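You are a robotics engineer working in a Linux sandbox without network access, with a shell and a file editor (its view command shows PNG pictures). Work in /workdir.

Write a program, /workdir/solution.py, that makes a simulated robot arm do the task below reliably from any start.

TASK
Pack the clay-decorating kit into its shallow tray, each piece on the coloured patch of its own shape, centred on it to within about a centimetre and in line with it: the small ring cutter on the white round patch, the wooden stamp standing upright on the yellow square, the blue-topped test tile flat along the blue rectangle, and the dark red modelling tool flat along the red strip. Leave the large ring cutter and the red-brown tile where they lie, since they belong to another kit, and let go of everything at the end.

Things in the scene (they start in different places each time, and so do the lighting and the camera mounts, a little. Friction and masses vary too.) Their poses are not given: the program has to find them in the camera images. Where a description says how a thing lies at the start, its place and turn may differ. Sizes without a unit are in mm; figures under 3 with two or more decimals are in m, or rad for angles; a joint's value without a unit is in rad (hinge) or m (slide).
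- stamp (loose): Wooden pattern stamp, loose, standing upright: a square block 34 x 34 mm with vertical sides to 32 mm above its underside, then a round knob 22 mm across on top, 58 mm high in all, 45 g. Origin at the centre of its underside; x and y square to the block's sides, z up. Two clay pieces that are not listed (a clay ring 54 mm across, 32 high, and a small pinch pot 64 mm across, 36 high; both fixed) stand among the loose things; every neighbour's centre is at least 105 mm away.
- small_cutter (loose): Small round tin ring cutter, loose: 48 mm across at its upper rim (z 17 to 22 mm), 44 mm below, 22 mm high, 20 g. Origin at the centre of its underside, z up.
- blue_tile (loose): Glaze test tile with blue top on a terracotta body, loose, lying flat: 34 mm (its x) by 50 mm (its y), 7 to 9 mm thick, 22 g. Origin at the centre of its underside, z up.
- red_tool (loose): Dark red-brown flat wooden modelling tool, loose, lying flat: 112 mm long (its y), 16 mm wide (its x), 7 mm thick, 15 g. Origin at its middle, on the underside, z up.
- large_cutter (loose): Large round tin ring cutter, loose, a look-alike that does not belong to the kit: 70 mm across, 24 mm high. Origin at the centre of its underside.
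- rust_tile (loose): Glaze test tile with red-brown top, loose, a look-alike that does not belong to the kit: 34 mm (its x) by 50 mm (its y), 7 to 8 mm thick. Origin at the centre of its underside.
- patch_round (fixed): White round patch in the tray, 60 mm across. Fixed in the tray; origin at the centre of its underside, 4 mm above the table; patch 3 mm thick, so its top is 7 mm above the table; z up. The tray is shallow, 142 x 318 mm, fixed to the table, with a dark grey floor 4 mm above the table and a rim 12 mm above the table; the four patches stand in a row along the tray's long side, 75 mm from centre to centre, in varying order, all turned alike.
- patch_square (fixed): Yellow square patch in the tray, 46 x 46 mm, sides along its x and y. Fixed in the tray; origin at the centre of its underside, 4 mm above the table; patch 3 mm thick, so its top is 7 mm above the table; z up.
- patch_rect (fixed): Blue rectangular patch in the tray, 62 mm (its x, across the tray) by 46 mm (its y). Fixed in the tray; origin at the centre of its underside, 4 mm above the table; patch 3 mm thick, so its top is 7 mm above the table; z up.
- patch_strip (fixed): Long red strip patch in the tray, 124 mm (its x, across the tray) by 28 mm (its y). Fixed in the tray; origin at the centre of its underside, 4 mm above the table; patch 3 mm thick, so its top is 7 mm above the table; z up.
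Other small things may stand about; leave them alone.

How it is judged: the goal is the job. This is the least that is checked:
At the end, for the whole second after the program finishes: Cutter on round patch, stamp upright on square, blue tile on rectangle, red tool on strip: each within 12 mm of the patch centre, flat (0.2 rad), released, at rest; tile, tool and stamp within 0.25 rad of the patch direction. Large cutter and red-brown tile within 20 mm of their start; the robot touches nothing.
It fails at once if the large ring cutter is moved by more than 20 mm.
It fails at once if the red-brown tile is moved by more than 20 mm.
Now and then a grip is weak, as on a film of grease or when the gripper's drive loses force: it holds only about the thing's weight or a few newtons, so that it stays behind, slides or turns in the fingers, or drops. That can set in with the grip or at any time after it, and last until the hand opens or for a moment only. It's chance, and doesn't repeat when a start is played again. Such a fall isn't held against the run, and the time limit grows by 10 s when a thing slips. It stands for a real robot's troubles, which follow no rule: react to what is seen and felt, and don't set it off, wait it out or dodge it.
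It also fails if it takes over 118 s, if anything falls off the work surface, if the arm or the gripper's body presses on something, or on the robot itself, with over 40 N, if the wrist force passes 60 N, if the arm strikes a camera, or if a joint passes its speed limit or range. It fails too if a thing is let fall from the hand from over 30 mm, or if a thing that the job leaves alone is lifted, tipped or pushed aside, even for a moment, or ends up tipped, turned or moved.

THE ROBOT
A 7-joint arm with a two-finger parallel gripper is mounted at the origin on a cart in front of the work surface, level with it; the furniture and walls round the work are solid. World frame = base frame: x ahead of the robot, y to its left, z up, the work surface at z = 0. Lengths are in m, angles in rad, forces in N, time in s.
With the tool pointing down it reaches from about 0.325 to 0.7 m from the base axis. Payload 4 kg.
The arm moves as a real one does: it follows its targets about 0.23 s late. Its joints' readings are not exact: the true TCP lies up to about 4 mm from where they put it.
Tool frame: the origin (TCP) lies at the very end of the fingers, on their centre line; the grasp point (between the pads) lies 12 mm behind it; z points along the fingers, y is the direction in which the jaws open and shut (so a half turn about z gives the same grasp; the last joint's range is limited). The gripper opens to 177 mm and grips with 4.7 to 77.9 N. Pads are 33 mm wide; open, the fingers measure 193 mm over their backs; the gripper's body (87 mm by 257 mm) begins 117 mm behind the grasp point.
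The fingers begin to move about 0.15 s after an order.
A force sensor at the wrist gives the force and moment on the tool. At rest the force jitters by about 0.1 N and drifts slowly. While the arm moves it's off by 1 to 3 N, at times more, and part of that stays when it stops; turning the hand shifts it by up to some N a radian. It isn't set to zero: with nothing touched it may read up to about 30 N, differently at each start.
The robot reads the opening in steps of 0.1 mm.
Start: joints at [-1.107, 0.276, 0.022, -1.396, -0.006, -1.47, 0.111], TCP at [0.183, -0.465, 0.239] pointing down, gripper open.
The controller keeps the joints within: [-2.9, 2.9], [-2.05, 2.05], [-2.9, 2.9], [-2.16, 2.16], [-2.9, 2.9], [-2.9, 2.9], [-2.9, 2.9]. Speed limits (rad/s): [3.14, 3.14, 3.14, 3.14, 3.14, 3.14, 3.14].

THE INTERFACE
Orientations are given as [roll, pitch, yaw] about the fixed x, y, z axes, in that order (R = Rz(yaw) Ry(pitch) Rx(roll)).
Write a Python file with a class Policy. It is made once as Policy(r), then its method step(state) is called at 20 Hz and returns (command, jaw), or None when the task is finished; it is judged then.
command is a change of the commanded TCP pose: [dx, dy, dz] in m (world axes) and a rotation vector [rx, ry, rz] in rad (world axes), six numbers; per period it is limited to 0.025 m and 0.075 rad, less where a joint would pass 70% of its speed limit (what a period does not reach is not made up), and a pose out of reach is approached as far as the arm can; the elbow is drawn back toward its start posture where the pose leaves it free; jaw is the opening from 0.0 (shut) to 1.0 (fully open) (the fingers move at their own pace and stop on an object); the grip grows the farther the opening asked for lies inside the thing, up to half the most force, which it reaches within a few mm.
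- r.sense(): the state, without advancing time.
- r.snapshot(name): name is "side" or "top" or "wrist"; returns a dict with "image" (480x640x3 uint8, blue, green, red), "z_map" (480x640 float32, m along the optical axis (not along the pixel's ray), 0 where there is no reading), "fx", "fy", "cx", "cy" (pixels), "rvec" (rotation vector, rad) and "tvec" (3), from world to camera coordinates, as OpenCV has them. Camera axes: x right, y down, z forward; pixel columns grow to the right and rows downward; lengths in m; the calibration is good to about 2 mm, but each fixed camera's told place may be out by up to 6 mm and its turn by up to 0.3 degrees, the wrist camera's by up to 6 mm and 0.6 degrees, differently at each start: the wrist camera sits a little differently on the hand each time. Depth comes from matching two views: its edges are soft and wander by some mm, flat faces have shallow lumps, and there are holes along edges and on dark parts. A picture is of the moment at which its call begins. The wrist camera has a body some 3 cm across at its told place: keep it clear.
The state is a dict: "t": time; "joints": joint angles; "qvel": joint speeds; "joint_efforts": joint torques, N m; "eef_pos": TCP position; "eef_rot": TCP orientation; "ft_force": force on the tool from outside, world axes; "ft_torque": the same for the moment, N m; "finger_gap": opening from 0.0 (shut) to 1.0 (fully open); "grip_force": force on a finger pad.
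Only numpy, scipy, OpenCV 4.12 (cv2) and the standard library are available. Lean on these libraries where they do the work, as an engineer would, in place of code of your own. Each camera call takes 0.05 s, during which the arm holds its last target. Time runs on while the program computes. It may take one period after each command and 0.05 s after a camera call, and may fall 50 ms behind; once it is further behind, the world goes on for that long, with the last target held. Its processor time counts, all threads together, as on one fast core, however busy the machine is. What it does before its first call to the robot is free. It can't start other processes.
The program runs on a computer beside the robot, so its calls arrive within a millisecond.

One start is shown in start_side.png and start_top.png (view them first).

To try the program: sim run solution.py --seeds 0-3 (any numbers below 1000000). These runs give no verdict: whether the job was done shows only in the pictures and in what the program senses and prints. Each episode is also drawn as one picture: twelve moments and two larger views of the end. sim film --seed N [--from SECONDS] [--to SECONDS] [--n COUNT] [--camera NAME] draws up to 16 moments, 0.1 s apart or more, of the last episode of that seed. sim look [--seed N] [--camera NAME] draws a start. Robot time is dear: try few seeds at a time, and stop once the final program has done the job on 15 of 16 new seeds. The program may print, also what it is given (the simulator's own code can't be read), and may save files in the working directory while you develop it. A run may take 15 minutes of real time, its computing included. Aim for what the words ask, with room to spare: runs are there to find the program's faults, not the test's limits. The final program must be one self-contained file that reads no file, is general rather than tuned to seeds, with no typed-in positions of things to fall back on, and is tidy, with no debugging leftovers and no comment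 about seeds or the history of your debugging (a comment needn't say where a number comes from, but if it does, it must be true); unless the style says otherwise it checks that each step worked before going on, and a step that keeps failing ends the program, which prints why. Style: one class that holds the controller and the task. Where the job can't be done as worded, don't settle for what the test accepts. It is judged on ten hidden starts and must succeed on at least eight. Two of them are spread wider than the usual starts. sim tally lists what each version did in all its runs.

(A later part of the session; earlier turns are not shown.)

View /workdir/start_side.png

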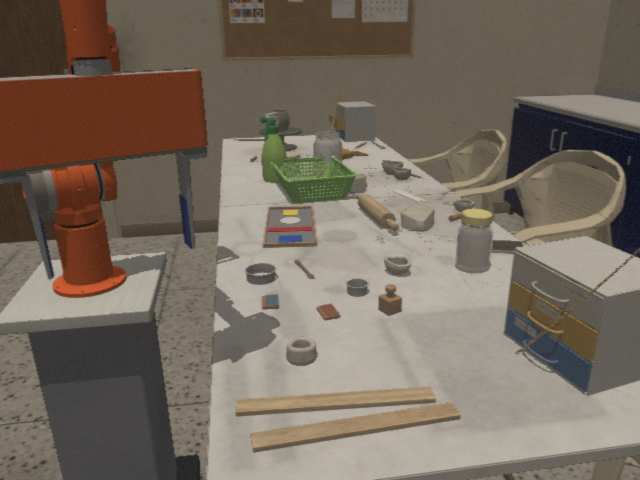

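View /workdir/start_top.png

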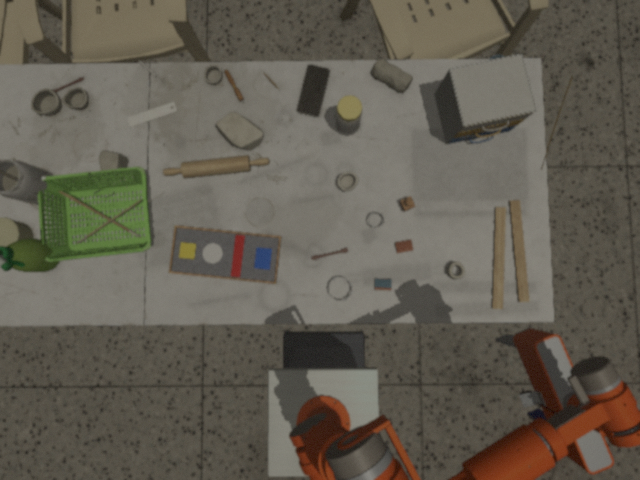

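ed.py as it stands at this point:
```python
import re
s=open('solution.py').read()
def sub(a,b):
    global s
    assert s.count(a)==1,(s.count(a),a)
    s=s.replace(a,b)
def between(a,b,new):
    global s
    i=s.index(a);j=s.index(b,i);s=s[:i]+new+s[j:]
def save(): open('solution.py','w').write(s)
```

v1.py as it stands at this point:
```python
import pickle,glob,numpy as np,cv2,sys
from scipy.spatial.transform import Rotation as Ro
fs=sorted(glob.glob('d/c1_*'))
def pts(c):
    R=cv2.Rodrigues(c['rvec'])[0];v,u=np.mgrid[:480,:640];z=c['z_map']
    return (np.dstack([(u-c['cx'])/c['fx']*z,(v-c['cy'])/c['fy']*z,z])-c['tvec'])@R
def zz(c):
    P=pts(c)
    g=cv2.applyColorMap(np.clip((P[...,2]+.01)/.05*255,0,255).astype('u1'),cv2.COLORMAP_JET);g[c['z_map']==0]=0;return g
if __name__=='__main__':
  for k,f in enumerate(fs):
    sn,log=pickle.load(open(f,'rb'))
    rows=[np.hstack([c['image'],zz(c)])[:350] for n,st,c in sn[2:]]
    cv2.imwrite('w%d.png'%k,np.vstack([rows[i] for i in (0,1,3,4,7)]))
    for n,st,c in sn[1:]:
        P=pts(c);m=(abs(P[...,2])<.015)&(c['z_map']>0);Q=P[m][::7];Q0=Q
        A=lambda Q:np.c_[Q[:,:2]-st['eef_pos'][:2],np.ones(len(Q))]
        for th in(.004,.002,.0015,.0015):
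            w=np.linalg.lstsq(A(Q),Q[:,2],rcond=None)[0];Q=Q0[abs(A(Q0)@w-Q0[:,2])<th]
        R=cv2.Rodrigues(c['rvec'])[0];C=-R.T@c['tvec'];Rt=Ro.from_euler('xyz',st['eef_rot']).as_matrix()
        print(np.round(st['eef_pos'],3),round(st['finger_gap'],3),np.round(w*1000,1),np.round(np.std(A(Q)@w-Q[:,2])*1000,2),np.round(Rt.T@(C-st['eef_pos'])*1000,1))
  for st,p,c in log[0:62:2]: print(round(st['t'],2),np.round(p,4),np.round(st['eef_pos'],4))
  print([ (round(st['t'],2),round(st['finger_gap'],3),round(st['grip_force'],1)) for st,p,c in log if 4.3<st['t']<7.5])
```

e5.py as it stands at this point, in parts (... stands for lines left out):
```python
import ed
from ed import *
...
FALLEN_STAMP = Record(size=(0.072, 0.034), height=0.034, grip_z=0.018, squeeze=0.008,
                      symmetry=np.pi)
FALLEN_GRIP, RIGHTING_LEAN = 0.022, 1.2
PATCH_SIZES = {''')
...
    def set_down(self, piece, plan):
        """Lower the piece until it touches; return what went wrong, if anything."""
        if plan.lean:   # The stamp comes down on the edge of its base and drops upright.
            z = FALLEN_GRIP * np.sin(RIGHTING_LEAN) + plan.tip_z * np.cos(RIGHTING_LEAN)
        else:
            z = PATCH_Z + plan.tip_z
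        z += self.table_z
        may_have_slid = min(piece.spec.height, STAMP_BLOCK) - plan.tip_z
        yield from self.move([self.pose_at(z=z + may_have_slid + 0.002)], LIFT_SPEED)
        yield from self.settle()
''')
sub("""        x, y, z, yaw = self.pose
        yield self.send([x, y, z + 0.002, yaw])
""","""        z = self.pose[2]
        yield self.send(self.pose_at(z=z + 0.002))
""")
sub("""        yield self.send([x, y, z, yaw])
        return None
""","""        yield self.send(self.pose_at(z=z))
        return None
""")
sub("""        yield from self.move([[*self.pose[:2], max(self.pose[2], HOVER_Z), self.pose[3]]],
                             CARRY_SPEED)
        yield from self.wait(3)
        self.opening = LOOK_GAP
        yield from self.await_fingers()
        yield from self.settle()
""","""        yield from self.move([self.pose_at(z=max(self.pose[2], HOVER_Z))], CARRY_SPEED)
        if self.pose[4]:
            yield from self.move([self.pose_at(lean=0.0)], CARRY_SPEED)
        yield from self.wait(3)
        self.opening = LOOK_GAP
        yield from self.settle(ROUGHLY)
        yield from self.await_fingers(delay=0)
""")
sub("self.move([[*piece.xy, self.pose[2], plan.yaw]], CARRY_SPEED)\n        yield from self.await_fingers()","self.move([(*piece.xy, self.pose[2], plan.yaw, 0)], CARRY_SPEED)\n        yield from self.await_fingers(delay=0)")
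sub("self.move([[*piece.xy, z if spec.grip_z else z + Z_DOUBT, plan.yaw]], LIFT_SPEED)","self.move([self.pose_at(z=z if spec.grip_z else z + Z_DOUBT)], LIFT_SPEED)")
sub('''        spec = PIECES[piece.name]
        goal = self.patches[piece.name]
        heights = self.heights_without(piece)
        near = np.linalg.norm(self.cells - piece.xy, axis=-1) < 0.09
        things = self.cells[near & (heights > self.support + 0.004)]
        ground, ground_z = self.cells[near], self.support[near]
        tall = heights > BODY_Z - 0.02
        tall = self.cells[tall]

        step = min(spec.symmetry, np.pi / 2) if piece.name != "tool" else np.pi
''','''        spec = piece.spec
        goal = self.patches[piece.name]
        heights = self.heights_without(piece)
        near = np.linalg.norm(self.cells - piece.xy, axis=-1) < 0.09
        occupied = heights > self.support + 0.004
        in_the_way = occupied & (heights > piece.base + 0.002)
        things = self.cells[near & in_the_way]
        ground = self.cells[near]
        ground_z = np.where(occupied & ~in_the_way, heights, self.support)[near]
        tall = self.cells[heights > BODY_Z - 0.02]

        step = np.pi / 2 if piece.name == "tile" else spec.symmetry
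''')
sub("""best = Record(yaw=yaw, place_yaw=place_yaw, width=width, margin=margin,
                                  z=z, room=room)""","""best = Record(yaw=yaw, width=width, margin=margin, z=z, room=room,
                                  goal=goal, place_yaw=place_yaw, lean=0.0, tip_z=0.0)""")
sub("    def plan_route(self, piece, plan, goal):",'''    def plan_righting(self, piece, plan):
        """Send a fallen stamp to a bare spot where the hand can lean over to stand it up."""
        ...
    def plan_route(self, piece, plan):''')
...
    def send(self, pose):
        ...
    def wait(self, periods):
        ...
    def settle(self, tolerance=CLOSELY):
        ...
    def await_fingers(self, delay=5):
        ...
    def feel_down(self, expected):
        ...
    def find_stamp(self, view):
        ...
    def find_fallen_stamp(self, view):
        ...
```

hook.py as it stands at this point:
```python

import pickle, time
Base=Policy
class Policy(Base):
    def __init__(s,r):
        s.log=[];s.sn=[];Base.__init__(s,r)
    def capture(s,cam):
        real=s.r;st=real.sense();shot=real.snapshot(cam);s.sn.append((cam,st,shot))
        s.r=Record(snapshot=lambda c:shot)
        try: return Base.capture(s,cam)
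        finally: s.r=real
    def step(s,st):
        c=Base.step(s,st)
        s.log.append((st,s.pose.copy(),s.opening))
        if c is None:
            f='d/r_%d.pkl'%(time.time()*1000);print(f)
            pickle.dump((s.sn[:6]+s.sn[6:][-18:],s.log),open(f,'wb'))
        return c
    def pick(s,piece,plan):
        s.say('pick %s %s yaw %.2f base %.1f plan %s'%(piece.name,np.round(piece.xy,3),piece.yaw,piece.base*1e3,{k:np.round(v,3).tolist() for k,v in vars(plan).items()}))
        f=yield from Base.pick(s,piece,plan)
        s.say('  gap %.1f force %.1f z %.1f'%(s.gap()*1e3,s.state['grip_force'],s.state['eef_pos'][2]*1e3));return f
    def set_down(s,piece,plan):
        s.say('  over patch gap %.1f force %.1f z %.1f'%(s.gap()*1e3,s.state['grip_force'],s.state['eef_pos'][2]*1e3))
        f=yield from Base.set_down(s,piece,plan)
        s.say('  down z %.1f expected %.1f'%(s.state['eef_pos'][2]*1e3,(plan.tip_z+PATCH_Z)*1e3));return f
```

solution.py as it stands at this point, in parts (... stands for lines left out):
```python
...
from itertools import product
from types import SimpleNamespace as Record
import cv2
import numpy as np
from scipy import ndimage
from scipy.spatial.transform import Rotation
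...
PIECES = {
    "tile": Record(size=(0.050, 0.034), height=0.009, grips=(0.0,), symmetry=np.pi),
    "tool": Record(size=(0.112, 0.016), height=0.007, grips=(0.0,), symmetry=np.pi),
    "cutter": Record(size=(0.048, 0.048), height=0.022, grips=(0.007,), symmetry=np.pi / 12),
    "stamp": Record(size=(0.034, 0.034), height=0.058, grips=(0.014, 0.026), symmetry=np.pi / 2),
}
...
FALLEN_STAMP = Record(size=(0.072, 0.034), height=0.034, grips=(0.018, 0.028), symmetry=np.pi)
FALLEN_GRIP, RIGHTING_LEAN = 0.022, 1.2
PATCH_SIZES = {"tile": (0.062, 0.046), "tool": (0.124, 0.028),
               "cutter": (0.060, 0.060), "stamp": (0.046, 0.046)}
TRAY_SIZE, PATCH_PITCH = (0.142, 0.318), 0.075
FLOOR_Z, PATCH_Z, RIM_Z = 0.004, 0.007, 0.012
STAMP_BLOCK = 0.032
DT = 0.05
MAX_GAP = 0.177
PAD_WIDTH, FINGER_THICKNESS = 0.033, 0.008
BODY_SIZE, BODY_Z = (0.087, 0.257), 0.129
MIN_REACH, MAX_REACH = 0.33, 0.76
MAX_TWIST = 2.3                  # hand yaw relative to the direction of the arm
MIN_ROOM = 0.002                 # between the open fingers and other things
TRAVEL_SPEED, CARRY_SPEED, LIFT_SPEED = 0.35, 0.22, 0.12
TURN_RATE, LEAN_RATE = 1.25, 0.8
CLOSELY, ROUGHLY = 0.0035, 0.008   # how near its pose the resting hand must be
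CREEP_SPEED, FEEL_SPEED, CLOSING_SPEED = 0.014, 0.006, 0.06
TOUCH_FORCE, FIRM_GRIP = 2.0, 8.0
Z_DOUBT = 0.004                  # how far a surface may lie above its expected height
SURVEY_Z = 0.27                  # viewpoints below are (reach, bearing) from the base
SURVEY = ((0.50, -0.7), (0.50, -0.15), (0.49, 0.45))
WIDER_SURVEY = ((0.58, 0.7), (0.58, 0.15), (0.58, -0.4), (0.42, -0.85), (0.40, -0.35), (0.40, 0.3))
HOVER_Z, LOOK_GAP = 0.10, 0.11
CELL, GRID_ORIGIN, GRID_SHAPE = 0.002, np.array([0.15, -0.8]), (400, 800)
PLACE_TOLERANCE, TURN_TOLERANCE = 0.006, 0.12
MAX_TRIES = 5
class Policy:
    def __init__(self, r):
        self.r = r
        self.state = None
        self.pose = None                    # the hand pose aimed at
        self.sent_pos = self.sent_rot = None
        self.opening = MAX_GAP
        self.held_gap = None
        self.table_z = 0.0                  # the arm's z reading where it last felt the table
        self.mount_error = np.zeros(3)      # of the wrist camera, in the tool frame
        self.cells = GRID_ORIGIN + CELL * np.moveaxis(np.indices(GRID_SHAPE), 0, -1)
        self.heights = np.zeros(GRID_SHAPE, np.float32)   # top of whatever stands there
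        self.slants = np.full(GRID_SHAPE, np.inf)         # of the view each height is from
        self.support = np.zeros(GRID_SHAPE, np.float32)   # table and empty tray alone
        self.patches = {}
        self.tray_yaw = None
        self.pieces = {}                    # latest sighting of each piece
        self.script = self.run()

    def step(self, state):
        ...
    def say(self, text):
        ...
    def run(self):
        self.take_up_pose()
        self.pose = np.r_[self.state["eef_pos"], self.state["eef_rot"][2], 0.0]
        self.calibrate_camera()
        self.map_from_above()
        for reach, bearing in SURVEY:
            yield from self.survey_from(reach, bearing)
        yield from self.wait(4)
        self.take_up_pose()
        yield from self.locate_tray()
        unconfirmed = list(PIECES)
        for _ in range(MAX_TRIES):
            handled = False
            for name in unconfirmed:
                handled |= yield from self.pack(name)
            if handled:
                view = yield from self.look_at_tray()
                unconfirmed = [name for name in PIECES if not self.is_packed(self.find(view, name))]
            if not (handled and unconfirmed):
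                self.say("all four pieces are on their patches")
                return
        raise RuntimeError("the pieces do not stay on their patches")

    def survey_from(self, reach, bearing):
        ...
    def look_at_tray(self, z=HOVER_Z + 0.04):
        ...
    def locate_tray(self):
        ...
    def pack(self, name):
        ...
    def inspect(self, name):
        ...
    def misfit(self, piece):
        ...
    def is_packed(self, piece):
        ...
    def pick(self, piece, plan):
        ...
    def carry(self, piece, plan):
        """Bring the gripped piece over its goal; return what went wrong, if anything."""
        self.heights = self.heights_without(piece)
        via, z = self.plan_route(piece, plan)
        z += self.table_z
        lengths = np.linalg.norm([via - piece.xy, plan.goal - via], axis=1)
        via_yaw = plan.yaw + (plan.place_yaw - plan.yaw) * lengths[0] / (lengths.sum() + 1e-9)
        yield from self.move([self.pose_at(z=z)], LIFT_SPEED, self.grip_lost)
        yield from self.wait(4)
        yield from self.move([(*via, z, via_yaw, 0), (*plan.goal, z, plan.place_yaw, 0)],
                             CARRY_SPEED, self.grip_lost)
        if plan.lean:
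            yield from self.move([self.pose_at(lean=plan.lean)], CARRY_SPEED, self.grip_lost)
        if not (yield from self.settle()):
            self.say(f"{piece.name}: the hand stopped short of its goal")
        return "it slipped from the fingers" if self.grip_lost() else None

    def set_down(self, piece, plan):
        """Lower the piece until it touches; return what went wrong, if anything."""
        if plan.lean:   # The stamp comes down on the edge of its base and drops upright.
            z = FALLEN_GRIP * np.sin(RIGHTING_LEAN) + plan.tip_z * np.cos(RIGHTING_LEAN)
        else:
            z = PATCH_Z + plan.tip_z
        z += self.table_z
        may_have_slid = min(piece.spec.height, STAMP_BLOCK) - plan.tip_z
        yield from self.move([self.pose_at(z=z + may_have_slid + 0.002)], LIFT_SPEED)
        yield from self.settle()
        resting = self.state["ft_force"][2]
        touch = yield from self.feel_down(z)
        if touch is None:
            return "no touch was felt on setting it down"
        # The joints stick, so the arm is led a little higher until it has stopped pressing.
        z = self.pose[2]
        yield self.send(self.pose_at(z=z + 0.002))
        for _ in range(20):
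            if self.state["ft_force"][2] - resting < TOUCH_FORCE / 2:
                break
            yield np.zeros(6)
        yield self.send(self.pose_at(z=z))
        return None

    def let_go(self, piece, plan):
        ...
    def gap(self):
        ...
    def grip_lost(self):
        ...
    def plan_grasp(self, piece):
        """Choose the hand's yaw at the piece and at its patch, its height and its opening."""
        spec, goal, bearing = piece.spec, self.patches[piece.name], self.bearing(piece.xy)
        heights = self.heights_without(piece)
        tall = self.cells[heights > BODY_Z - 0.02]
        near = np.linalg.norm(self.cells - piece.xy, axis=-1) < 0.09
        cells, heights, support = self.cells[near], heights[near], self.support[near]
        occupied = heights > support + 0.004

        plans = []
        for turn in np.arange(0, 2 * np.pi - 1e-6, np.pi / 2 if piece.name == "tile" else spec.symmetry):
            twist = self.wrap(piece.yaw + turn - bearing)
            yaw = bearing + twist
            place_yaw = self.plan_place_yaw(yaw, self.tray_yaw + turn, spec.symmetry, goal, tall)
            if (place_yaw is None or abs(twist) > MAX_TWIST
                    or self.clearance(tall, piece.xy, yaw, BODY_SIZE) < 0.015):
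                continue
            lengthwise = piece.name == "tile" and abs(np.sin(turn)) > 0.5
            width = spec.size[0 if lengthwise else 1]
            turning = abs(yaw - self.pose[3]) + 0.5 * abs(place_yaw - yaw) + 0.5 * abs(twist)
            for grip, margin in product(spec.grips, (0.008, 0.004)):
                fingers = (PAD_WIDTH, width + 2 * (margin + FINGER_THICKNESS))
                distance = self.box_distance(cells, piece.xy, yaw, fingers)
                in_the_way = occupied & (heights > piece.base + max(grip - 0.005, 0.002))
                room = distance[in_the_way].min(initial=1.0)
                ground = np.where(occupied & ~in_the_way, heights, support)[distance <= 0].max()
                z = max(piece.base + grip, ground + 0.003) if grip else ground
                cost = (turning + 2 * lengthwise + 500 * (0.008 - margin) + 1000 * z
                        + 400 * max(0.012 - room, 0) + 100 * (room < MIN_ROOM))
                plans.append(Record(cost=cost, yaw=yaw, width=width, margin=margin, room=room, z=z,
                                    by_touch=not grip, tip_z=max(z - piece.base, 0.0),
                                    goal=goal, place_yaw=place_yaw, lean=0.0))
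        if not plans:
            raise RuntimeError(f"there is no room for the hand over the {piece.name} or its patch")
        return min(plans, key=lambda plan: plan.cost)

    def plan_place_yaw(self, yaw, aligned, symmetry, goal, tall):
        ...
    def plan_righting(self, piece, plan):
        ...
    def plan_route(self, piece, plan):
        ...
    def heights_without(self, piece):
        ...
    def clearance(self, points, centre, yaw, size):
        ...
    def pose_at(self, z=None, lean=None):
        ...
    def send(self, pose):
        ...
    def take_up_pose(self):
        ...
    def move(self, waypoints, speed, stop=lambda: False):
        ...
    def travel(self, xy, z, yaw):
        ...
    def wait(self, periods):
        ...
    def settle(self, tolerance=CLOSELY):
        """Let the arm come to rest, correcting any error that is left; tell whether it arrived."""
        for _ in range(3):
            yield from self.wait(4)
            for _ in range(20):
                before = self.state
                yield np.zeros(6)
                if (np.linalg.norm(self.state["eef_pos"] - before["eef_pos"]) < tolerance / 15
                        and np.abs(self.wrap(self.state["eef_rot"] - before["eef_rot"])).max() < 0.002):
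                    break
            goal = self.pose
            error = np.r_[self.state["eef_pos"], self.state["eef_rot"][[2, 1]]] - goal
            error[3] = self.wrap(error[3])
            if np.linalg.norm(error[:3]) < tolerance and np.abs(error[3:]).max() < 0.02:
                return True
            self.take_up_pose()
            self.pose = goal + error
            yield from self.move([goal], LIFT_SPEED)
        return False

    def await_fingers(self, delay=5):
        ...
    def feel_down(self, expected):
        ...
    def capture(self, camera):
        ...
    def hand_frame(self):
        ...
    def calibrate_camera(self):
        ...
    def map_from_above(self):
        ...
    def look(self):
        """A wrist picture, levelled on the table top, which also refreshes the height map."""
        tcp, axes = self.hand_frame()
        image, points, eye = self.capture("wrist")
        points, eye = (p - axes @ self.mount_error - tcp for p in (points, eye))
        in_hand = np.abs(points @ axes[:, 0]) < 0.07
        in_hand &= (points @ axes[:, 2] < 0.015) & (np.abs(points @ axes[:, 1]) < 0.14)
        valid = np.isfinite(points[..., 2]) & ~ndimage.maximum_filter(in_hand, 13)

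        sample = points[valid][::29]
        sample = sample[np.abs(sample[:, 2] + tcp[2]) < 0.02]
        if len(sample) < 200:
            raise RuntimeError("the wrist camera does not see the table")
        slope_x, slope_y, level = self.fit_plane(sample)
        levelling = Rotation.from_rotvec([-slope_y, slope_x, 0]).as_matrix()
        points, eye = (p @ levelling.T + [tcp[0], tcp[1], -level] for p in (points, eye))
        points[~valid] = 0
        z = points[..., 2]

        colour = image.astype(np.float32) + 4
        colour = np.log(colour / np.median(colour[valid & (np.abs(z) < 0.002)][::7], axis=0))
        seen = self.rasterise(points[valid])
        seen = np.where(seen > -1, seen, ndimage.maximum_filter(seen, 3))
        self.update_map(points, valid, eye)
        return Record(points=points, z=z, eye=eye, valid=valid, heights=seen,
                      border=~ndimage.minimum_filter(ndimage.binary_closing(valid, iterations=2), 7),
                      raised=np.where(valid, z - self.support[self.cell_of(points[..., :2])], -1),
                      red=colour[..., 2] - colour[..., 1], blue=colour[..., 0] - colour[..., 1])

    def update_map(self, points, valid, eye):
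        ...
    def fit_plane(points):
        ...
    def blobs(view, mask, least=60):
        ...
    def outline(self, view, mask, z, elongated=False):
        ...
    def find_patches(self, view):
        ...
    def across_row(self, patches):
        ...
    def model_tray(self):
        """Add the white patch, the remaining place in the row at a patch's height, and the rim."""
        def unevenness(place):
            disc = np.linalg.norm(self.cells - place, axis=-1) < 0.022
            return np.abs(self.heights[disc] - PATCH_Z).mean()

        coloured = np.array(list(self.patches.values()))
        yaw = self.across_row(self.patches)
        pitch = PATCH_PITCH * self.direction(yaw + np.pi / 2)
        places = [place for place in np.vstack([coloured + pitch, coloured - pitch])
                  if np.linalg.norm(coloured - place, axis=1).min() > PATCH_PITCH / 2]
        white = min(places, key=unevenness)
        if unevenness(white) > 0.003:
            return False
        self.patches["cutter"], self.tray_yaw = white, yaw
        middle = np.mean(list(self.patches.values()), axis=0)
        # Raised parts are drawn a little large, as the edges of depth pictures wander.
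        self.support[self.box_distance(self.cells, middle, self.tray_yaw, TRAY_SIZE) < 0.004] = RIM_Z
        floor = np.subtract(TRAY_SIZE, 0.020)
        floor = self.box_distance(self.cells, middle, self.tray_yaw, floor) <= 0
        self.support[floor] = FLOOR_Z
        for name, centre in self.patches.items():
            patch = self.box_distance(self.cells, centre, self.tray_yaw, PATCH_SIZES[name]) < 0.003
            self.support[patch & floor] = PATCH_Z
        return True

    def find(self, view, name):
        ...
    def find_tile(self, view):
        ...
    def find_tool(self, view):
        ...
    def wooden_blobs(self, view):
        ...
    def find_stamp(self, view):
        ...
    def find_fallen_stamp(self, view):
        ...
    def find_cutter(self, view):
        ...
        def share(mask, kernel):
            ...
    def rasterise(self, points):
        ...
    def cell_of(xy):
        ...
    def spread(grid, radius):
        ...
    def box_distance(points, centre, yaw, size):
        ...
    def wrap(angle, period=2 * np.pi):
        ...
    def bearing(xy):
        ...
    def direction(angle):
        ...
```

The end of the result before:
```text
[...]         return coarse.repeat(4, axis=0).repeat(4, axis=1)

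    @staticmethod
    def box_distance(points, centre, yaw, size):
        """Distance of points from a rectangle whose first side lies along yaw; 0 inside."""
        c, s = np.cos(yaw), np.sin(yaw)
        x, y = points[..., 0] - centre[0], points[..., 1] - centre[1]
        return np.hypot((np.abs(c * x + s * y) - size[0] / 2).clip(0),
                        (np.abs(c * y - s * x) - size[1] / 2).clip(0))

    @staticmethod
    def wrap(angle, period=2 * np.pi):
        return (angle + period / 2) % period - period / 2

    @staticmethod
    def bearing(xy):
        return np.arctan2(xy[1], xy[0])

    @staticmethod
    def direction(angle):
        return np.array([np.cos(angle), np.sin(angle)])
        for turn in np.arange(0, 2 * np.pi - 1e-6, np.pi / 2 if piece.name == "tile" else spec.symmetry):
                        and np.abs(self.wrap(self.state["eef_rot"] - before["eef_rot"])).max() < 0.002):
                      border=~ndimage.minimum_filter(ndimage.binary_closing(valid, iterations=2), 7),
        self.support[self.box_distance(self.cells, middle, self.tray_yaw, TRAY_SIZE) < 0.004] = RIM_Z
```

```bash
cd /workdir; cat > e8.py <<'E'
import ed
from ed import *
sub("        for turn in np.arange(0, 2 * np.pi - 1e-6, np.pi / 2 if piece.name == \"tile\" else spec.symmetry):",
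"        step = np.pi / 2 if piece.name == \"tile\" else spec.symmetry\n        for turn in np.arange(0, 2 * np.pi - 1e-6, step):")
sub("""                if (np.linalg.norm(self.state["eef_pos"] - before["eef_pos"]) < tolerance / 15
                        and np.abs(self.wrap(self.state["eef_rot"] - before["eef_rot"])).max() < 0.002):
""","""                moved = np.linalg.norm(self.state["eef_pos"] - before["eef_pos"])
                turned = np.abs(self.wrap(self.state["eef_rot"] - before["eef_rot"])).max()
                if moved < tolerance / 15 and turned < 0.002:
""")
sub("""        return Record(points=points, z=z, eye=eye, valid=valid, heights=seen,
                      border=~ndimage.minimum_filter(ndimage.binary_closing(valid, iterations=2), 7),
""","""        border = ~ndimage.minimum_filter(ndimage.binary_closing(valid, iterations=2), 7)
        # raised: height above the table or tray; red, blue: log ratios to green, 0 for the table.
        return Record(points=points, z=z, eye=eye, valid=valid, heights=seen, border=border,
""")
sub("self.support[self.box_distance(self.cells, middle, self.tray_yaw, TRAY_SIZE) < 0.004] = RIM_Z","self.support[self.box_distance(self.cells, middle, yaw, TRAY_SIZE) < 0.004] = RIM_Z")
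sub("""        floor = np.subtract(TRAY_SIZE, 0.020)
        floor = self.box_distance(self.cells, middle, self.tray_yaw, floor) <= 0
""","""        floor = self.box_distance(self.cells, middle, yaw, np.subtract(TRAY_SIZE, 0.020)) <= 0
""")
sub("centre, self.tray_yaw, PATCH_SIZES[name])","centre, yaw, PATCH_SIZES[name])")
sub("may_have_slid = min(piece.spec.height, STAMP_BLOCK) - plan.tip_z","may_have_slid = max(min(piece.spec.height, STAMP_BLOCK) - plan.tip_z, Z_DOUBT)")
sub("        self.table_z = 0.0                  # the arm's z reading where it last felt the table","        self.table_z = Z_DOUBT / 2          # the arm's z at the table; errs high until felt")
sub("        yield from self.wait(4)\n        self.take_up_pose()\n","        yield from self.wait(4)\n        self.take_up_pose()   # once more, as the first reading is of an arm that has sagged\n")
save()
E
python3 e8.py; awk 'length>100' solution.py; rm d/r_*
(cat solution.py hook.py; echo "DS=[.25,.15,.1,.07,.05,.03]; WHO=lambda g:['stamp',str(g.choice(['tile','tool','cutter']))]"; cat inj.py) > devi.py;  sim run devi.py --seeds 18-21 | grep -v -e 'over patch' -e 'down z' -e '   gap' | cut -c1-170
```

```text
seed 18: stopped at 8.97 s: the program stopped with an error, or used up its computing time (8.97 s, 0.47 s of it while the program computed)
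  peaks (forces smoothed over 0.04 s; joint_speed as a share of its limit): {'wrist_N': 2.97, 'joint_speed': 0.45}
  printed:
    Traceback (most recent call last):
      File "/workdir/devi.py", line 838, in step
        c=Base2.step(s,st)
      File "/workdir/devi.py", line 813, in step
        c=Base.step(s,st)
      File "/workdir/devi.py", line 83, in step
        return next(self.script), self.opening / MAX_GAP
               ~~~~^^^^^^^^^^^^^
      File "/workdir/devi.py", line 109, in run
        handled |= yield from self.pack(name)
                   ^^^^^^^^^^^^^^^^^^^^^^^^^^
      File "/workdir/devi.py", line 164, in pack
        fault = yield from self.pick(piece, plan)
                ^^^^^^^^^^^^^^^^^^^^^^^^^^^^^^^^^
      File "/workdir/devi.py", line 820, in pick
        s.say('pick %s %s yaw %.2f base %.1f plan %s'%(piece.name,np.round(piece.xy,3),piece.yaw,piece.base*1e3,{k:np.round(v,3).tolist() for k,v in vars(plan).items()}))
                                                                                                                   ~~~~~~~~^^^^^
    numpy._core._exceptions._UFuncOutputCastingError: Cannot cast ufunc 'multiply' output from dtype('float64') to dtype('bool') with casting rule 'same_kind'
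    {'stamp': 0.03, 'tile': 0.03}
seed 19: stopped at 8.83 s: the program stopped with an error, or used up its computing time (8.83 s, 0.53 s of it while the program computed)
  peaks (forces smoothed over 0.04 s; joint_speed as a share of its limit): {'wrist_N': 2.97, 'joint_speed': 0.43}
  printed:
    Traceback (most recent call last):
      File "/workdir/devi.py", line 838, in step
        c=Base2.step(s,st)
      File "/workdir/devi.py", line 813, in step
        c=Base.step(s,st)
      File "/workdir/devi.py", line 83, in step
        return next(self.script), self.opening / MAX_GAP
               ~~~~^^^^^^^^^^^^^
      File "/workdir/devi.py", line 109, in run
        handled |= yield from self.pack(name)
                   ^^^^^^^^^^^^^^^^^^^^^^^^^^
      File "/workdir/devi.py", line 164, in pack
        fault = yield from self.pick(piece, plan)
                ^^^^^^^^^^^^^^^^^^^^^^^^^^^^^^^^^
      File "/workdir/devi.py", line 820, in pick
        s.say('pick %s %s yaw %.2f base %.1f plan %s'%(piece.name,np.round(piece.xy,3),piece.yaw,piece.base*1e3,{k:np.round(v,3).tolist() for k,v in vars(plan).items()}))
                                                                                                                   ~~~~~~~~^^^^^
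    numpy._core._exceptions._UFuncOutputCastingError: Cannot cast ufunc 'multiply' output from dtype('float64') to dtype('bool') with casting rule 'same_kind'
    {'stamp': 0.1, 'tile': 0.1}
seed 20: stopped at 8.60 s: the program stopped with an error, or used up its computing time (8.6 s, 0.45 s of it while the program computed)
  peaks (forces smoothed over 0.04 s; joint_speed as a share of its limit): {'wrist_N': 2.97, 'joint_speed': 0.37}
  printed:
    Traceback (most recent call last):
      File "/workdir/devi.py", line 838, in step
        c=Base2.step(s,st)
      File "/workdir/devi.py", line 813, in step
        c=Base.step(s,st)
      File "/workdir/devi.py", line 83, in step
        return next(self.script), self.opening / MAX_GAP
               ~~~~^^^^^^^^^^^^^
      File "/workdir/devi.py", line 109, in run
        handled |= yield from self.pack(name)
                   ^^^^^^^^^^^^^^^^^^^^^^^^^^
      File "/workdir/devi.py", line 164, in pack
        fault = yield from self.pick(piece, plan)
                ^^^^^^^^^^^^^^^^^^^^^^^^^^^^^^^^^
      File "/workdir/devi.py", line 820, in pick
        s.say('pick %s %s yaw %.2f base %.1f plan %s'%(piece.name,np.round(piece.xy,3),piece.yaw,piece.base*1e3,{k:np.round(v,3).tolist() for k,v in vars(plan).items()}))
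                                                                                                                   ~~~~~~~~^^^^^
    numpy._core._exceptions._UFuncOutputCastingError: Cannot cast ufunc 'multiply' output from dtype('float64') to dtype('bool') with casting rule 'same_kind'
    {'stamp': 0.1, 'tool': 0.25}
seed 21: stopped at 9.12 s: the program stopped with an error, or used up its computing time (9.12 s, 0.47 s of it while the program computed)
  peaks (forces smoothed over 0.04 s; joint_speed as a share of its limit): {'wrist_N': 2.97, 'joint_speed': 0.29}
  printed:
    Traceback (most recent call last):
      File "/workdir/devi.py", line 838, in step
        c=Base2.step(s,st)
      File "/workdir/devi.py", line 813, in step
        c=Base.step(s,st)
      File "/workdir/devi.py", line 83, in step
        return next(self.script), self.opening / MAX_GAP
               ~~~~^^^^^^^^^^^^^
      File "/workdir/devi.py", line 109, in run
        handled |= yield from self.pack(name)
                   ^^^^^^^^^^^^^^^^^^^^^^^^^^
      File "/workdir/devi.py", line 164, in pack
        fault = yield from self.pick(piece, plan)
                ^^^^^^^^^^^^^^^^^^^^^^^^^^^^^^^^^
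      File "/workdir/devi.py", line 820, in pick
        s.say('pick %s %s yaw %.2f base %.1f plan %s'%(piece.name,np.round(piece.xy,3),piece.yaw,piece.base*1e3,{k:np.round(v,3).tolist() for k,v in vars(plan).items()}))
                                                                                                                   ~~~~~~~~^^^^^
    numpy._core._exceptions._UFuncOutputCastingError: Cannot cast ufunc 'multiply' output from dtype('float64') to dtype('bool') with casting rule 'same_kind'
    {'stamp': 0.15, 'tool': 0.05}
seed 18 drawn, picture: /workdir/pics/film_44_18.png
seed 19 drawn, picture: /workdir/pics/film_44_19.png
seed 20 drawn, picture: /workdir/pics/film_44_20.png
seed 21 drawn, picture: /workdir/pics/film_44_21.png
4 run
```

```bash
cd /workdir; sed -i 's/{k:np.round(v,3).tolist() for k,v in vars(plan).items()}/"z %.3f room %.3f w %.3f lean %.1f"%(plan.z,plan.room,plan.width,plan.lean)/' hook.py; grep -n "pick %s" hook.py
(cat solution.py hook.py; echo "DS=[.25,.15,.1,.07,.05,.03]; WHO=lambda g:['stamp',str(g.choice(['tile','tool','cutter']))]"; cat inj.py) > devi.py;  sim run devi.py --seeds 18-21 | grep -v -e 'over patch' -e 'down z' -e '   gap' | cut -c1-170
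```

```text
20:        s.say('pick %s %s yaw %.2f base %.1f plan %s'%(piece.name,np.round(piece.xy,3),piece.yaw,piece.base*1e3,"z %.3f room %.3f w %.3f lean %.1f"%(plan.z,plan.room,plan.width,plan.lean)))
seed 18: ran (110.87 s, 2.88 s of it while the program computed)
  peaks (forces smoothed over 0.04 s; joint_speed as a share of its limit): {'wrist_N': 9.78, 'joint_speed': 0.45}
  printed:
    {'stamp': 0.03, 'tile': 0.05}
       8.9 s  pick tile [ 0.62 -0.17] yaw 0.04 base 0.0 plan z 0.000 room 0.015 w 0.034 lean 0.0
      16.5 s  INJECT
      17.2 s  tile: it slipped from the fingers
      20.1 s  pick tile [0.575 0.278] yaw 2.90 base 5.2 plan z 0.007 room 1.000 w 0.034 lean 0.0
      30.9 s  tile packed, 1.5 mm and 0.00 rad off
      33.9 s  pick tool [ 0.558 -0.394] yaw 2.70 base 0.0 plan z 0.000 room 1.000 w 0.016 lean 0.0
      47.2 s  tool packed, 2.6 mm and 0.01 rad off
      49.1 s  pick cutter [ 0.492 -0.02 ] yaw 0.00 base 0.0 plan z 0.007 room 1.000 w 0.048 lean 0.0
      52.1 s  cutter: the grip is only 0.7 N
      54.0 s  pick cutter [ 0.49  -0.019] yaw 0.00 base 0.0 plan z 0.007 room 1.000 w 0.048 lean 0.0
      57.1 s  cutter: the grip is only 1.9 N
      59.0 s  pick cutter [ 0.49 -0.02] yaw 0.00 base 0.0 plan z 0.007 room 1.000 w 0.048 lean 0.0
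      69.5 s  cutter packed, 1.9 mm and 0.00 rad off
      71.8 s  pick stamp [ 0.412 -0.296] yaw 0.34 base 0.0 plan z 0.014 room 1.000 w 0.034 lean 0.0
      79.5 s  INJECT
      80.5 s  stamp: it slipped from the fingers
      82.3 s  searching for the stamp
      85.6 s  searching for the stamp
      88.8 s  searching for the stamp
      90.5 s  searching for the stamp
      94.3 s  searching for the stamp
      97.4 s  searching for the stamp
     101.5 s  searching for the stamp
     104.4 s  searching for the stamp
     106.3 s  searching for the stamp
     107.8 s  searching for the stamp
     109.3 s  giving up: the stamp is nowhere to be seen, or lies so that it cannot be packed
    d/r_1799221536110.pkl
seed 19: ran (61.9 s, 1.2 s of it while the program computed)
  peaks (forces smoothed over 0.04 s; joint_speed as a share of its limit): {'wrist_N': 15.82, 'joint_speed': 0.43}
  printed:
    {'stamp': 0.15, 'tool': 0.15}
       8.7 s  pick tile [ 0.653 -0.07 ] yaw 2.09 base 0.0 plan z 0.000 room 0.017 w 0.034 lean 0.0
      22.3 s  tile packed, 3.2 mm and 0.02 rad off
      24.8 s  pick tool [ 0.429 -0.189] yaw 2.09 base 0.0 plan z 0.000 room 0.036 w 0.016 lean 0.0
      31.0 s  INJECT
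      32.1 s  tool: it slipped from the fingers
      34.0 s  searching for the tool
      37.1 s  pick tool [0.465 0.074] yaw 3.01 base 0.0 plan z 0.012 room 0.044 w 0.016 lean 0.0
      40.8 s  tool: the fingers closed to 8.0 mm
      42.9 s  pick tool [0.465 0.074] yaw 3.01 base 0.0 plan z 0.012 room 0.044 w 0.016 lean 0.0
      46.6 s  tool: the fingers closed to 8.0 mm
      48.7 s  pick tool [0.465 0.074] yaw 3.01 base 0.0 plan z 0.012 room 0.044 w 0.016 lean 0.0
      52.4 s  tool: the fingers closed to 8.0 mm
      54.5 s  pick tool [0.465 0.074] yaw 3.01 base 0.0 plan z 0.012 room 0.044 w 0.016 lean 0.0
      58.3 s  tool: the fingers closed to 8.2 mm
      60.4 s  giving up: the tool is not on its patch after 5 tries
    d/r_1799221459840.pkl
seed 20: ran (101.85 s, 1.7 s of it while the program computed)
  peaks (forces smoothed over 0.04 s; joint_speed as a share of its limit): {'wrist_N': 7.75, 'joint_speed': 0.44}
  printed:
    {'stamp': 0.15, 'cutter': 0.05}
       8.6 s  pick tile [ 0.662 -0.146] yaw 0.66 base 0.0 plan z 0.000 room 0.022 w 0.034 lean 0.0
      21.7 s  tile packed, 3.9 mm and 0.01 rad off
      24.1 s  pick tool [ 0.548 -0.236] yaw 1.85 base 0.0 plan z 0.000 room 1.000 w 0.016 lean 0.0
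      37.9 s  tool packed, 1.2 mm and 0.00 rad off
      40.3 s  pick cutter [ 0.48  -0.364] yaw 0.00 base 0.0 plan z 0.007 room 0.046 w 0.048 lean 0.0
      47.4 s  INJECT
      48.2 s  cutter: it slipped from the fingers
      49.9 s  pick cutter [0.465 0.327] yaw 0.00 base 5.3 plan z 0.012 room 0.011 w 0.048 lean 0.0
      59.5 s  cutter packed, 2.0 mm and 0.00 rad off
      62.3 s  pick stamp [ 0.398 -0.32 ] yaw 0.12 base 0.0 plan z 0.014 room 1.000 w 0.034 lean 0.0
      68.1 s  INJECT
      69.2 s  stamp: it slipped from the fingers
      72.8 s  the stamp has fallen over; standing it up
      72.8 s  pick stamp [0.488 0.011] yaw 5.15 base 0.0 plan z 0.018 room 0.048 w 0.034 lean -1.2
      87.9 s  pick stamp [0.594 0.18 ] yaw 1.59 base 0.0 plan z 0.014 room 1.000 w 0.034 lean 0.0
      98.2 s  stamp packed, 0.3 mm and 0.00 rad off
     100.3 s  all four pieces are on their patches
    d/r_1799221516758.pkl
seed 21: ran (100.74 s, 1.44 s of it while the program computed)
  peaks (forces smoothed over 0.04 s; joint_speed as a share of its limit): {'wrist_N': 16.18, 'joint_speed': 0.37}
  printed:
    {'stamp': 0.25, 'tile': 0.03}
       9.1 s  pick tile [ 0.522 -0.271] yaw 1.68 base 0.0 plan z 0.000 room 0.047 w 0.034 lean 0.0
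      16.4 s  INJECT
      17.0 s  tile: it slipped from the fingers
      18.9 s  pick tile [0.578 0.133] yaw 2.87 base 6.4 plan z 0.007 room 1.000 w 0.034 lean 0.0
      29.9 s  tile packed, 2.2 mm and 0.02 rad off
      31.9 s  pick tool [ 0.419 -0.141] yaw 3.07 base 0.0 plan z 0.000 room 0.025 w 0.016 lean 0.0
      43.4 s  tool packed, 2.8 mm and 0.01 rad off
      45.1 s  pick cutter [ 0.641 -0.187] yaw 0.00 base 0.0 plan z 0.007 room 0.036 w 0.048 lean 0.0
      57.0 s  cutter packed, 2.5 mm and 0.00 rad off
      59.8 s  pick stamp [ 0.584 -0.406] yaw 2.88 base 0.0 plan z 0.014 room 1.000 w 0.034 lean 0.0
      66.7 s  INJECT
      67.9 s  stamp: it slipped from the fingers
      71.6 s  the stamp has fallen over; standing it up
      71.6 s  pick stamp [0.42  0.226] yaw 1.32 base 0.1 plan z 0.018 room 1.000 w 0.034 lean -1.2
      85.6 s  pick stamp [0.454 0.208] yaw 1.74 base 0.0 plan z 0.014 room 1.000 w 0.034 lean 0.0
      97.1 s  stamp packed, 1.0 mm and 0.00 rad off
      99.2 s  all four pieces are on their patches
    d/r_1799221505089.pkl
seed 18 drawn, picture: /workdir/pics/film_48_18.png
seed 19 drawn, picture: /workdir/pics/film_48_19.png
seed 20 drawn, picture: /workdir/pics/film_48_20.png
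seed 21 drawn, picture: /workdir/pics/film_48_21.png
4 run
```

```bash
cd /workdir; python3 - <<'E'
import pickle,cv2,numpy as np
from v1 import zz
a=pickle.load(open('d/r_1799221536110.pkl','rb'))[0];b=pickle.load(open('d/r_1799221459840.pkl','rb'))[0]
print([round(s['t'],1) for _,s,_ in a])
A=[c for _,s,c in a if 82<s['t']<86]
im=[np.hstack([c['image'],zz(c)])[:345] for c in A+[b[-1][2]]]
cv2.imwrite('a.png',np.vstack(im))
E
```

View /workdir/a.png

View /workdir/pics/film_48_18.png

```text
[0.0, 0.1, 1.5, 3.1, 4.8, 6.5, 69.5, 69.6, 71.8, 82.3, 83.9, 85.6, 88.8, 90.5, 92.2, 94.3, 95.8, 97.4, 99.4, 101.5, 104.4, 106.3, 107.8, 109.3]
```

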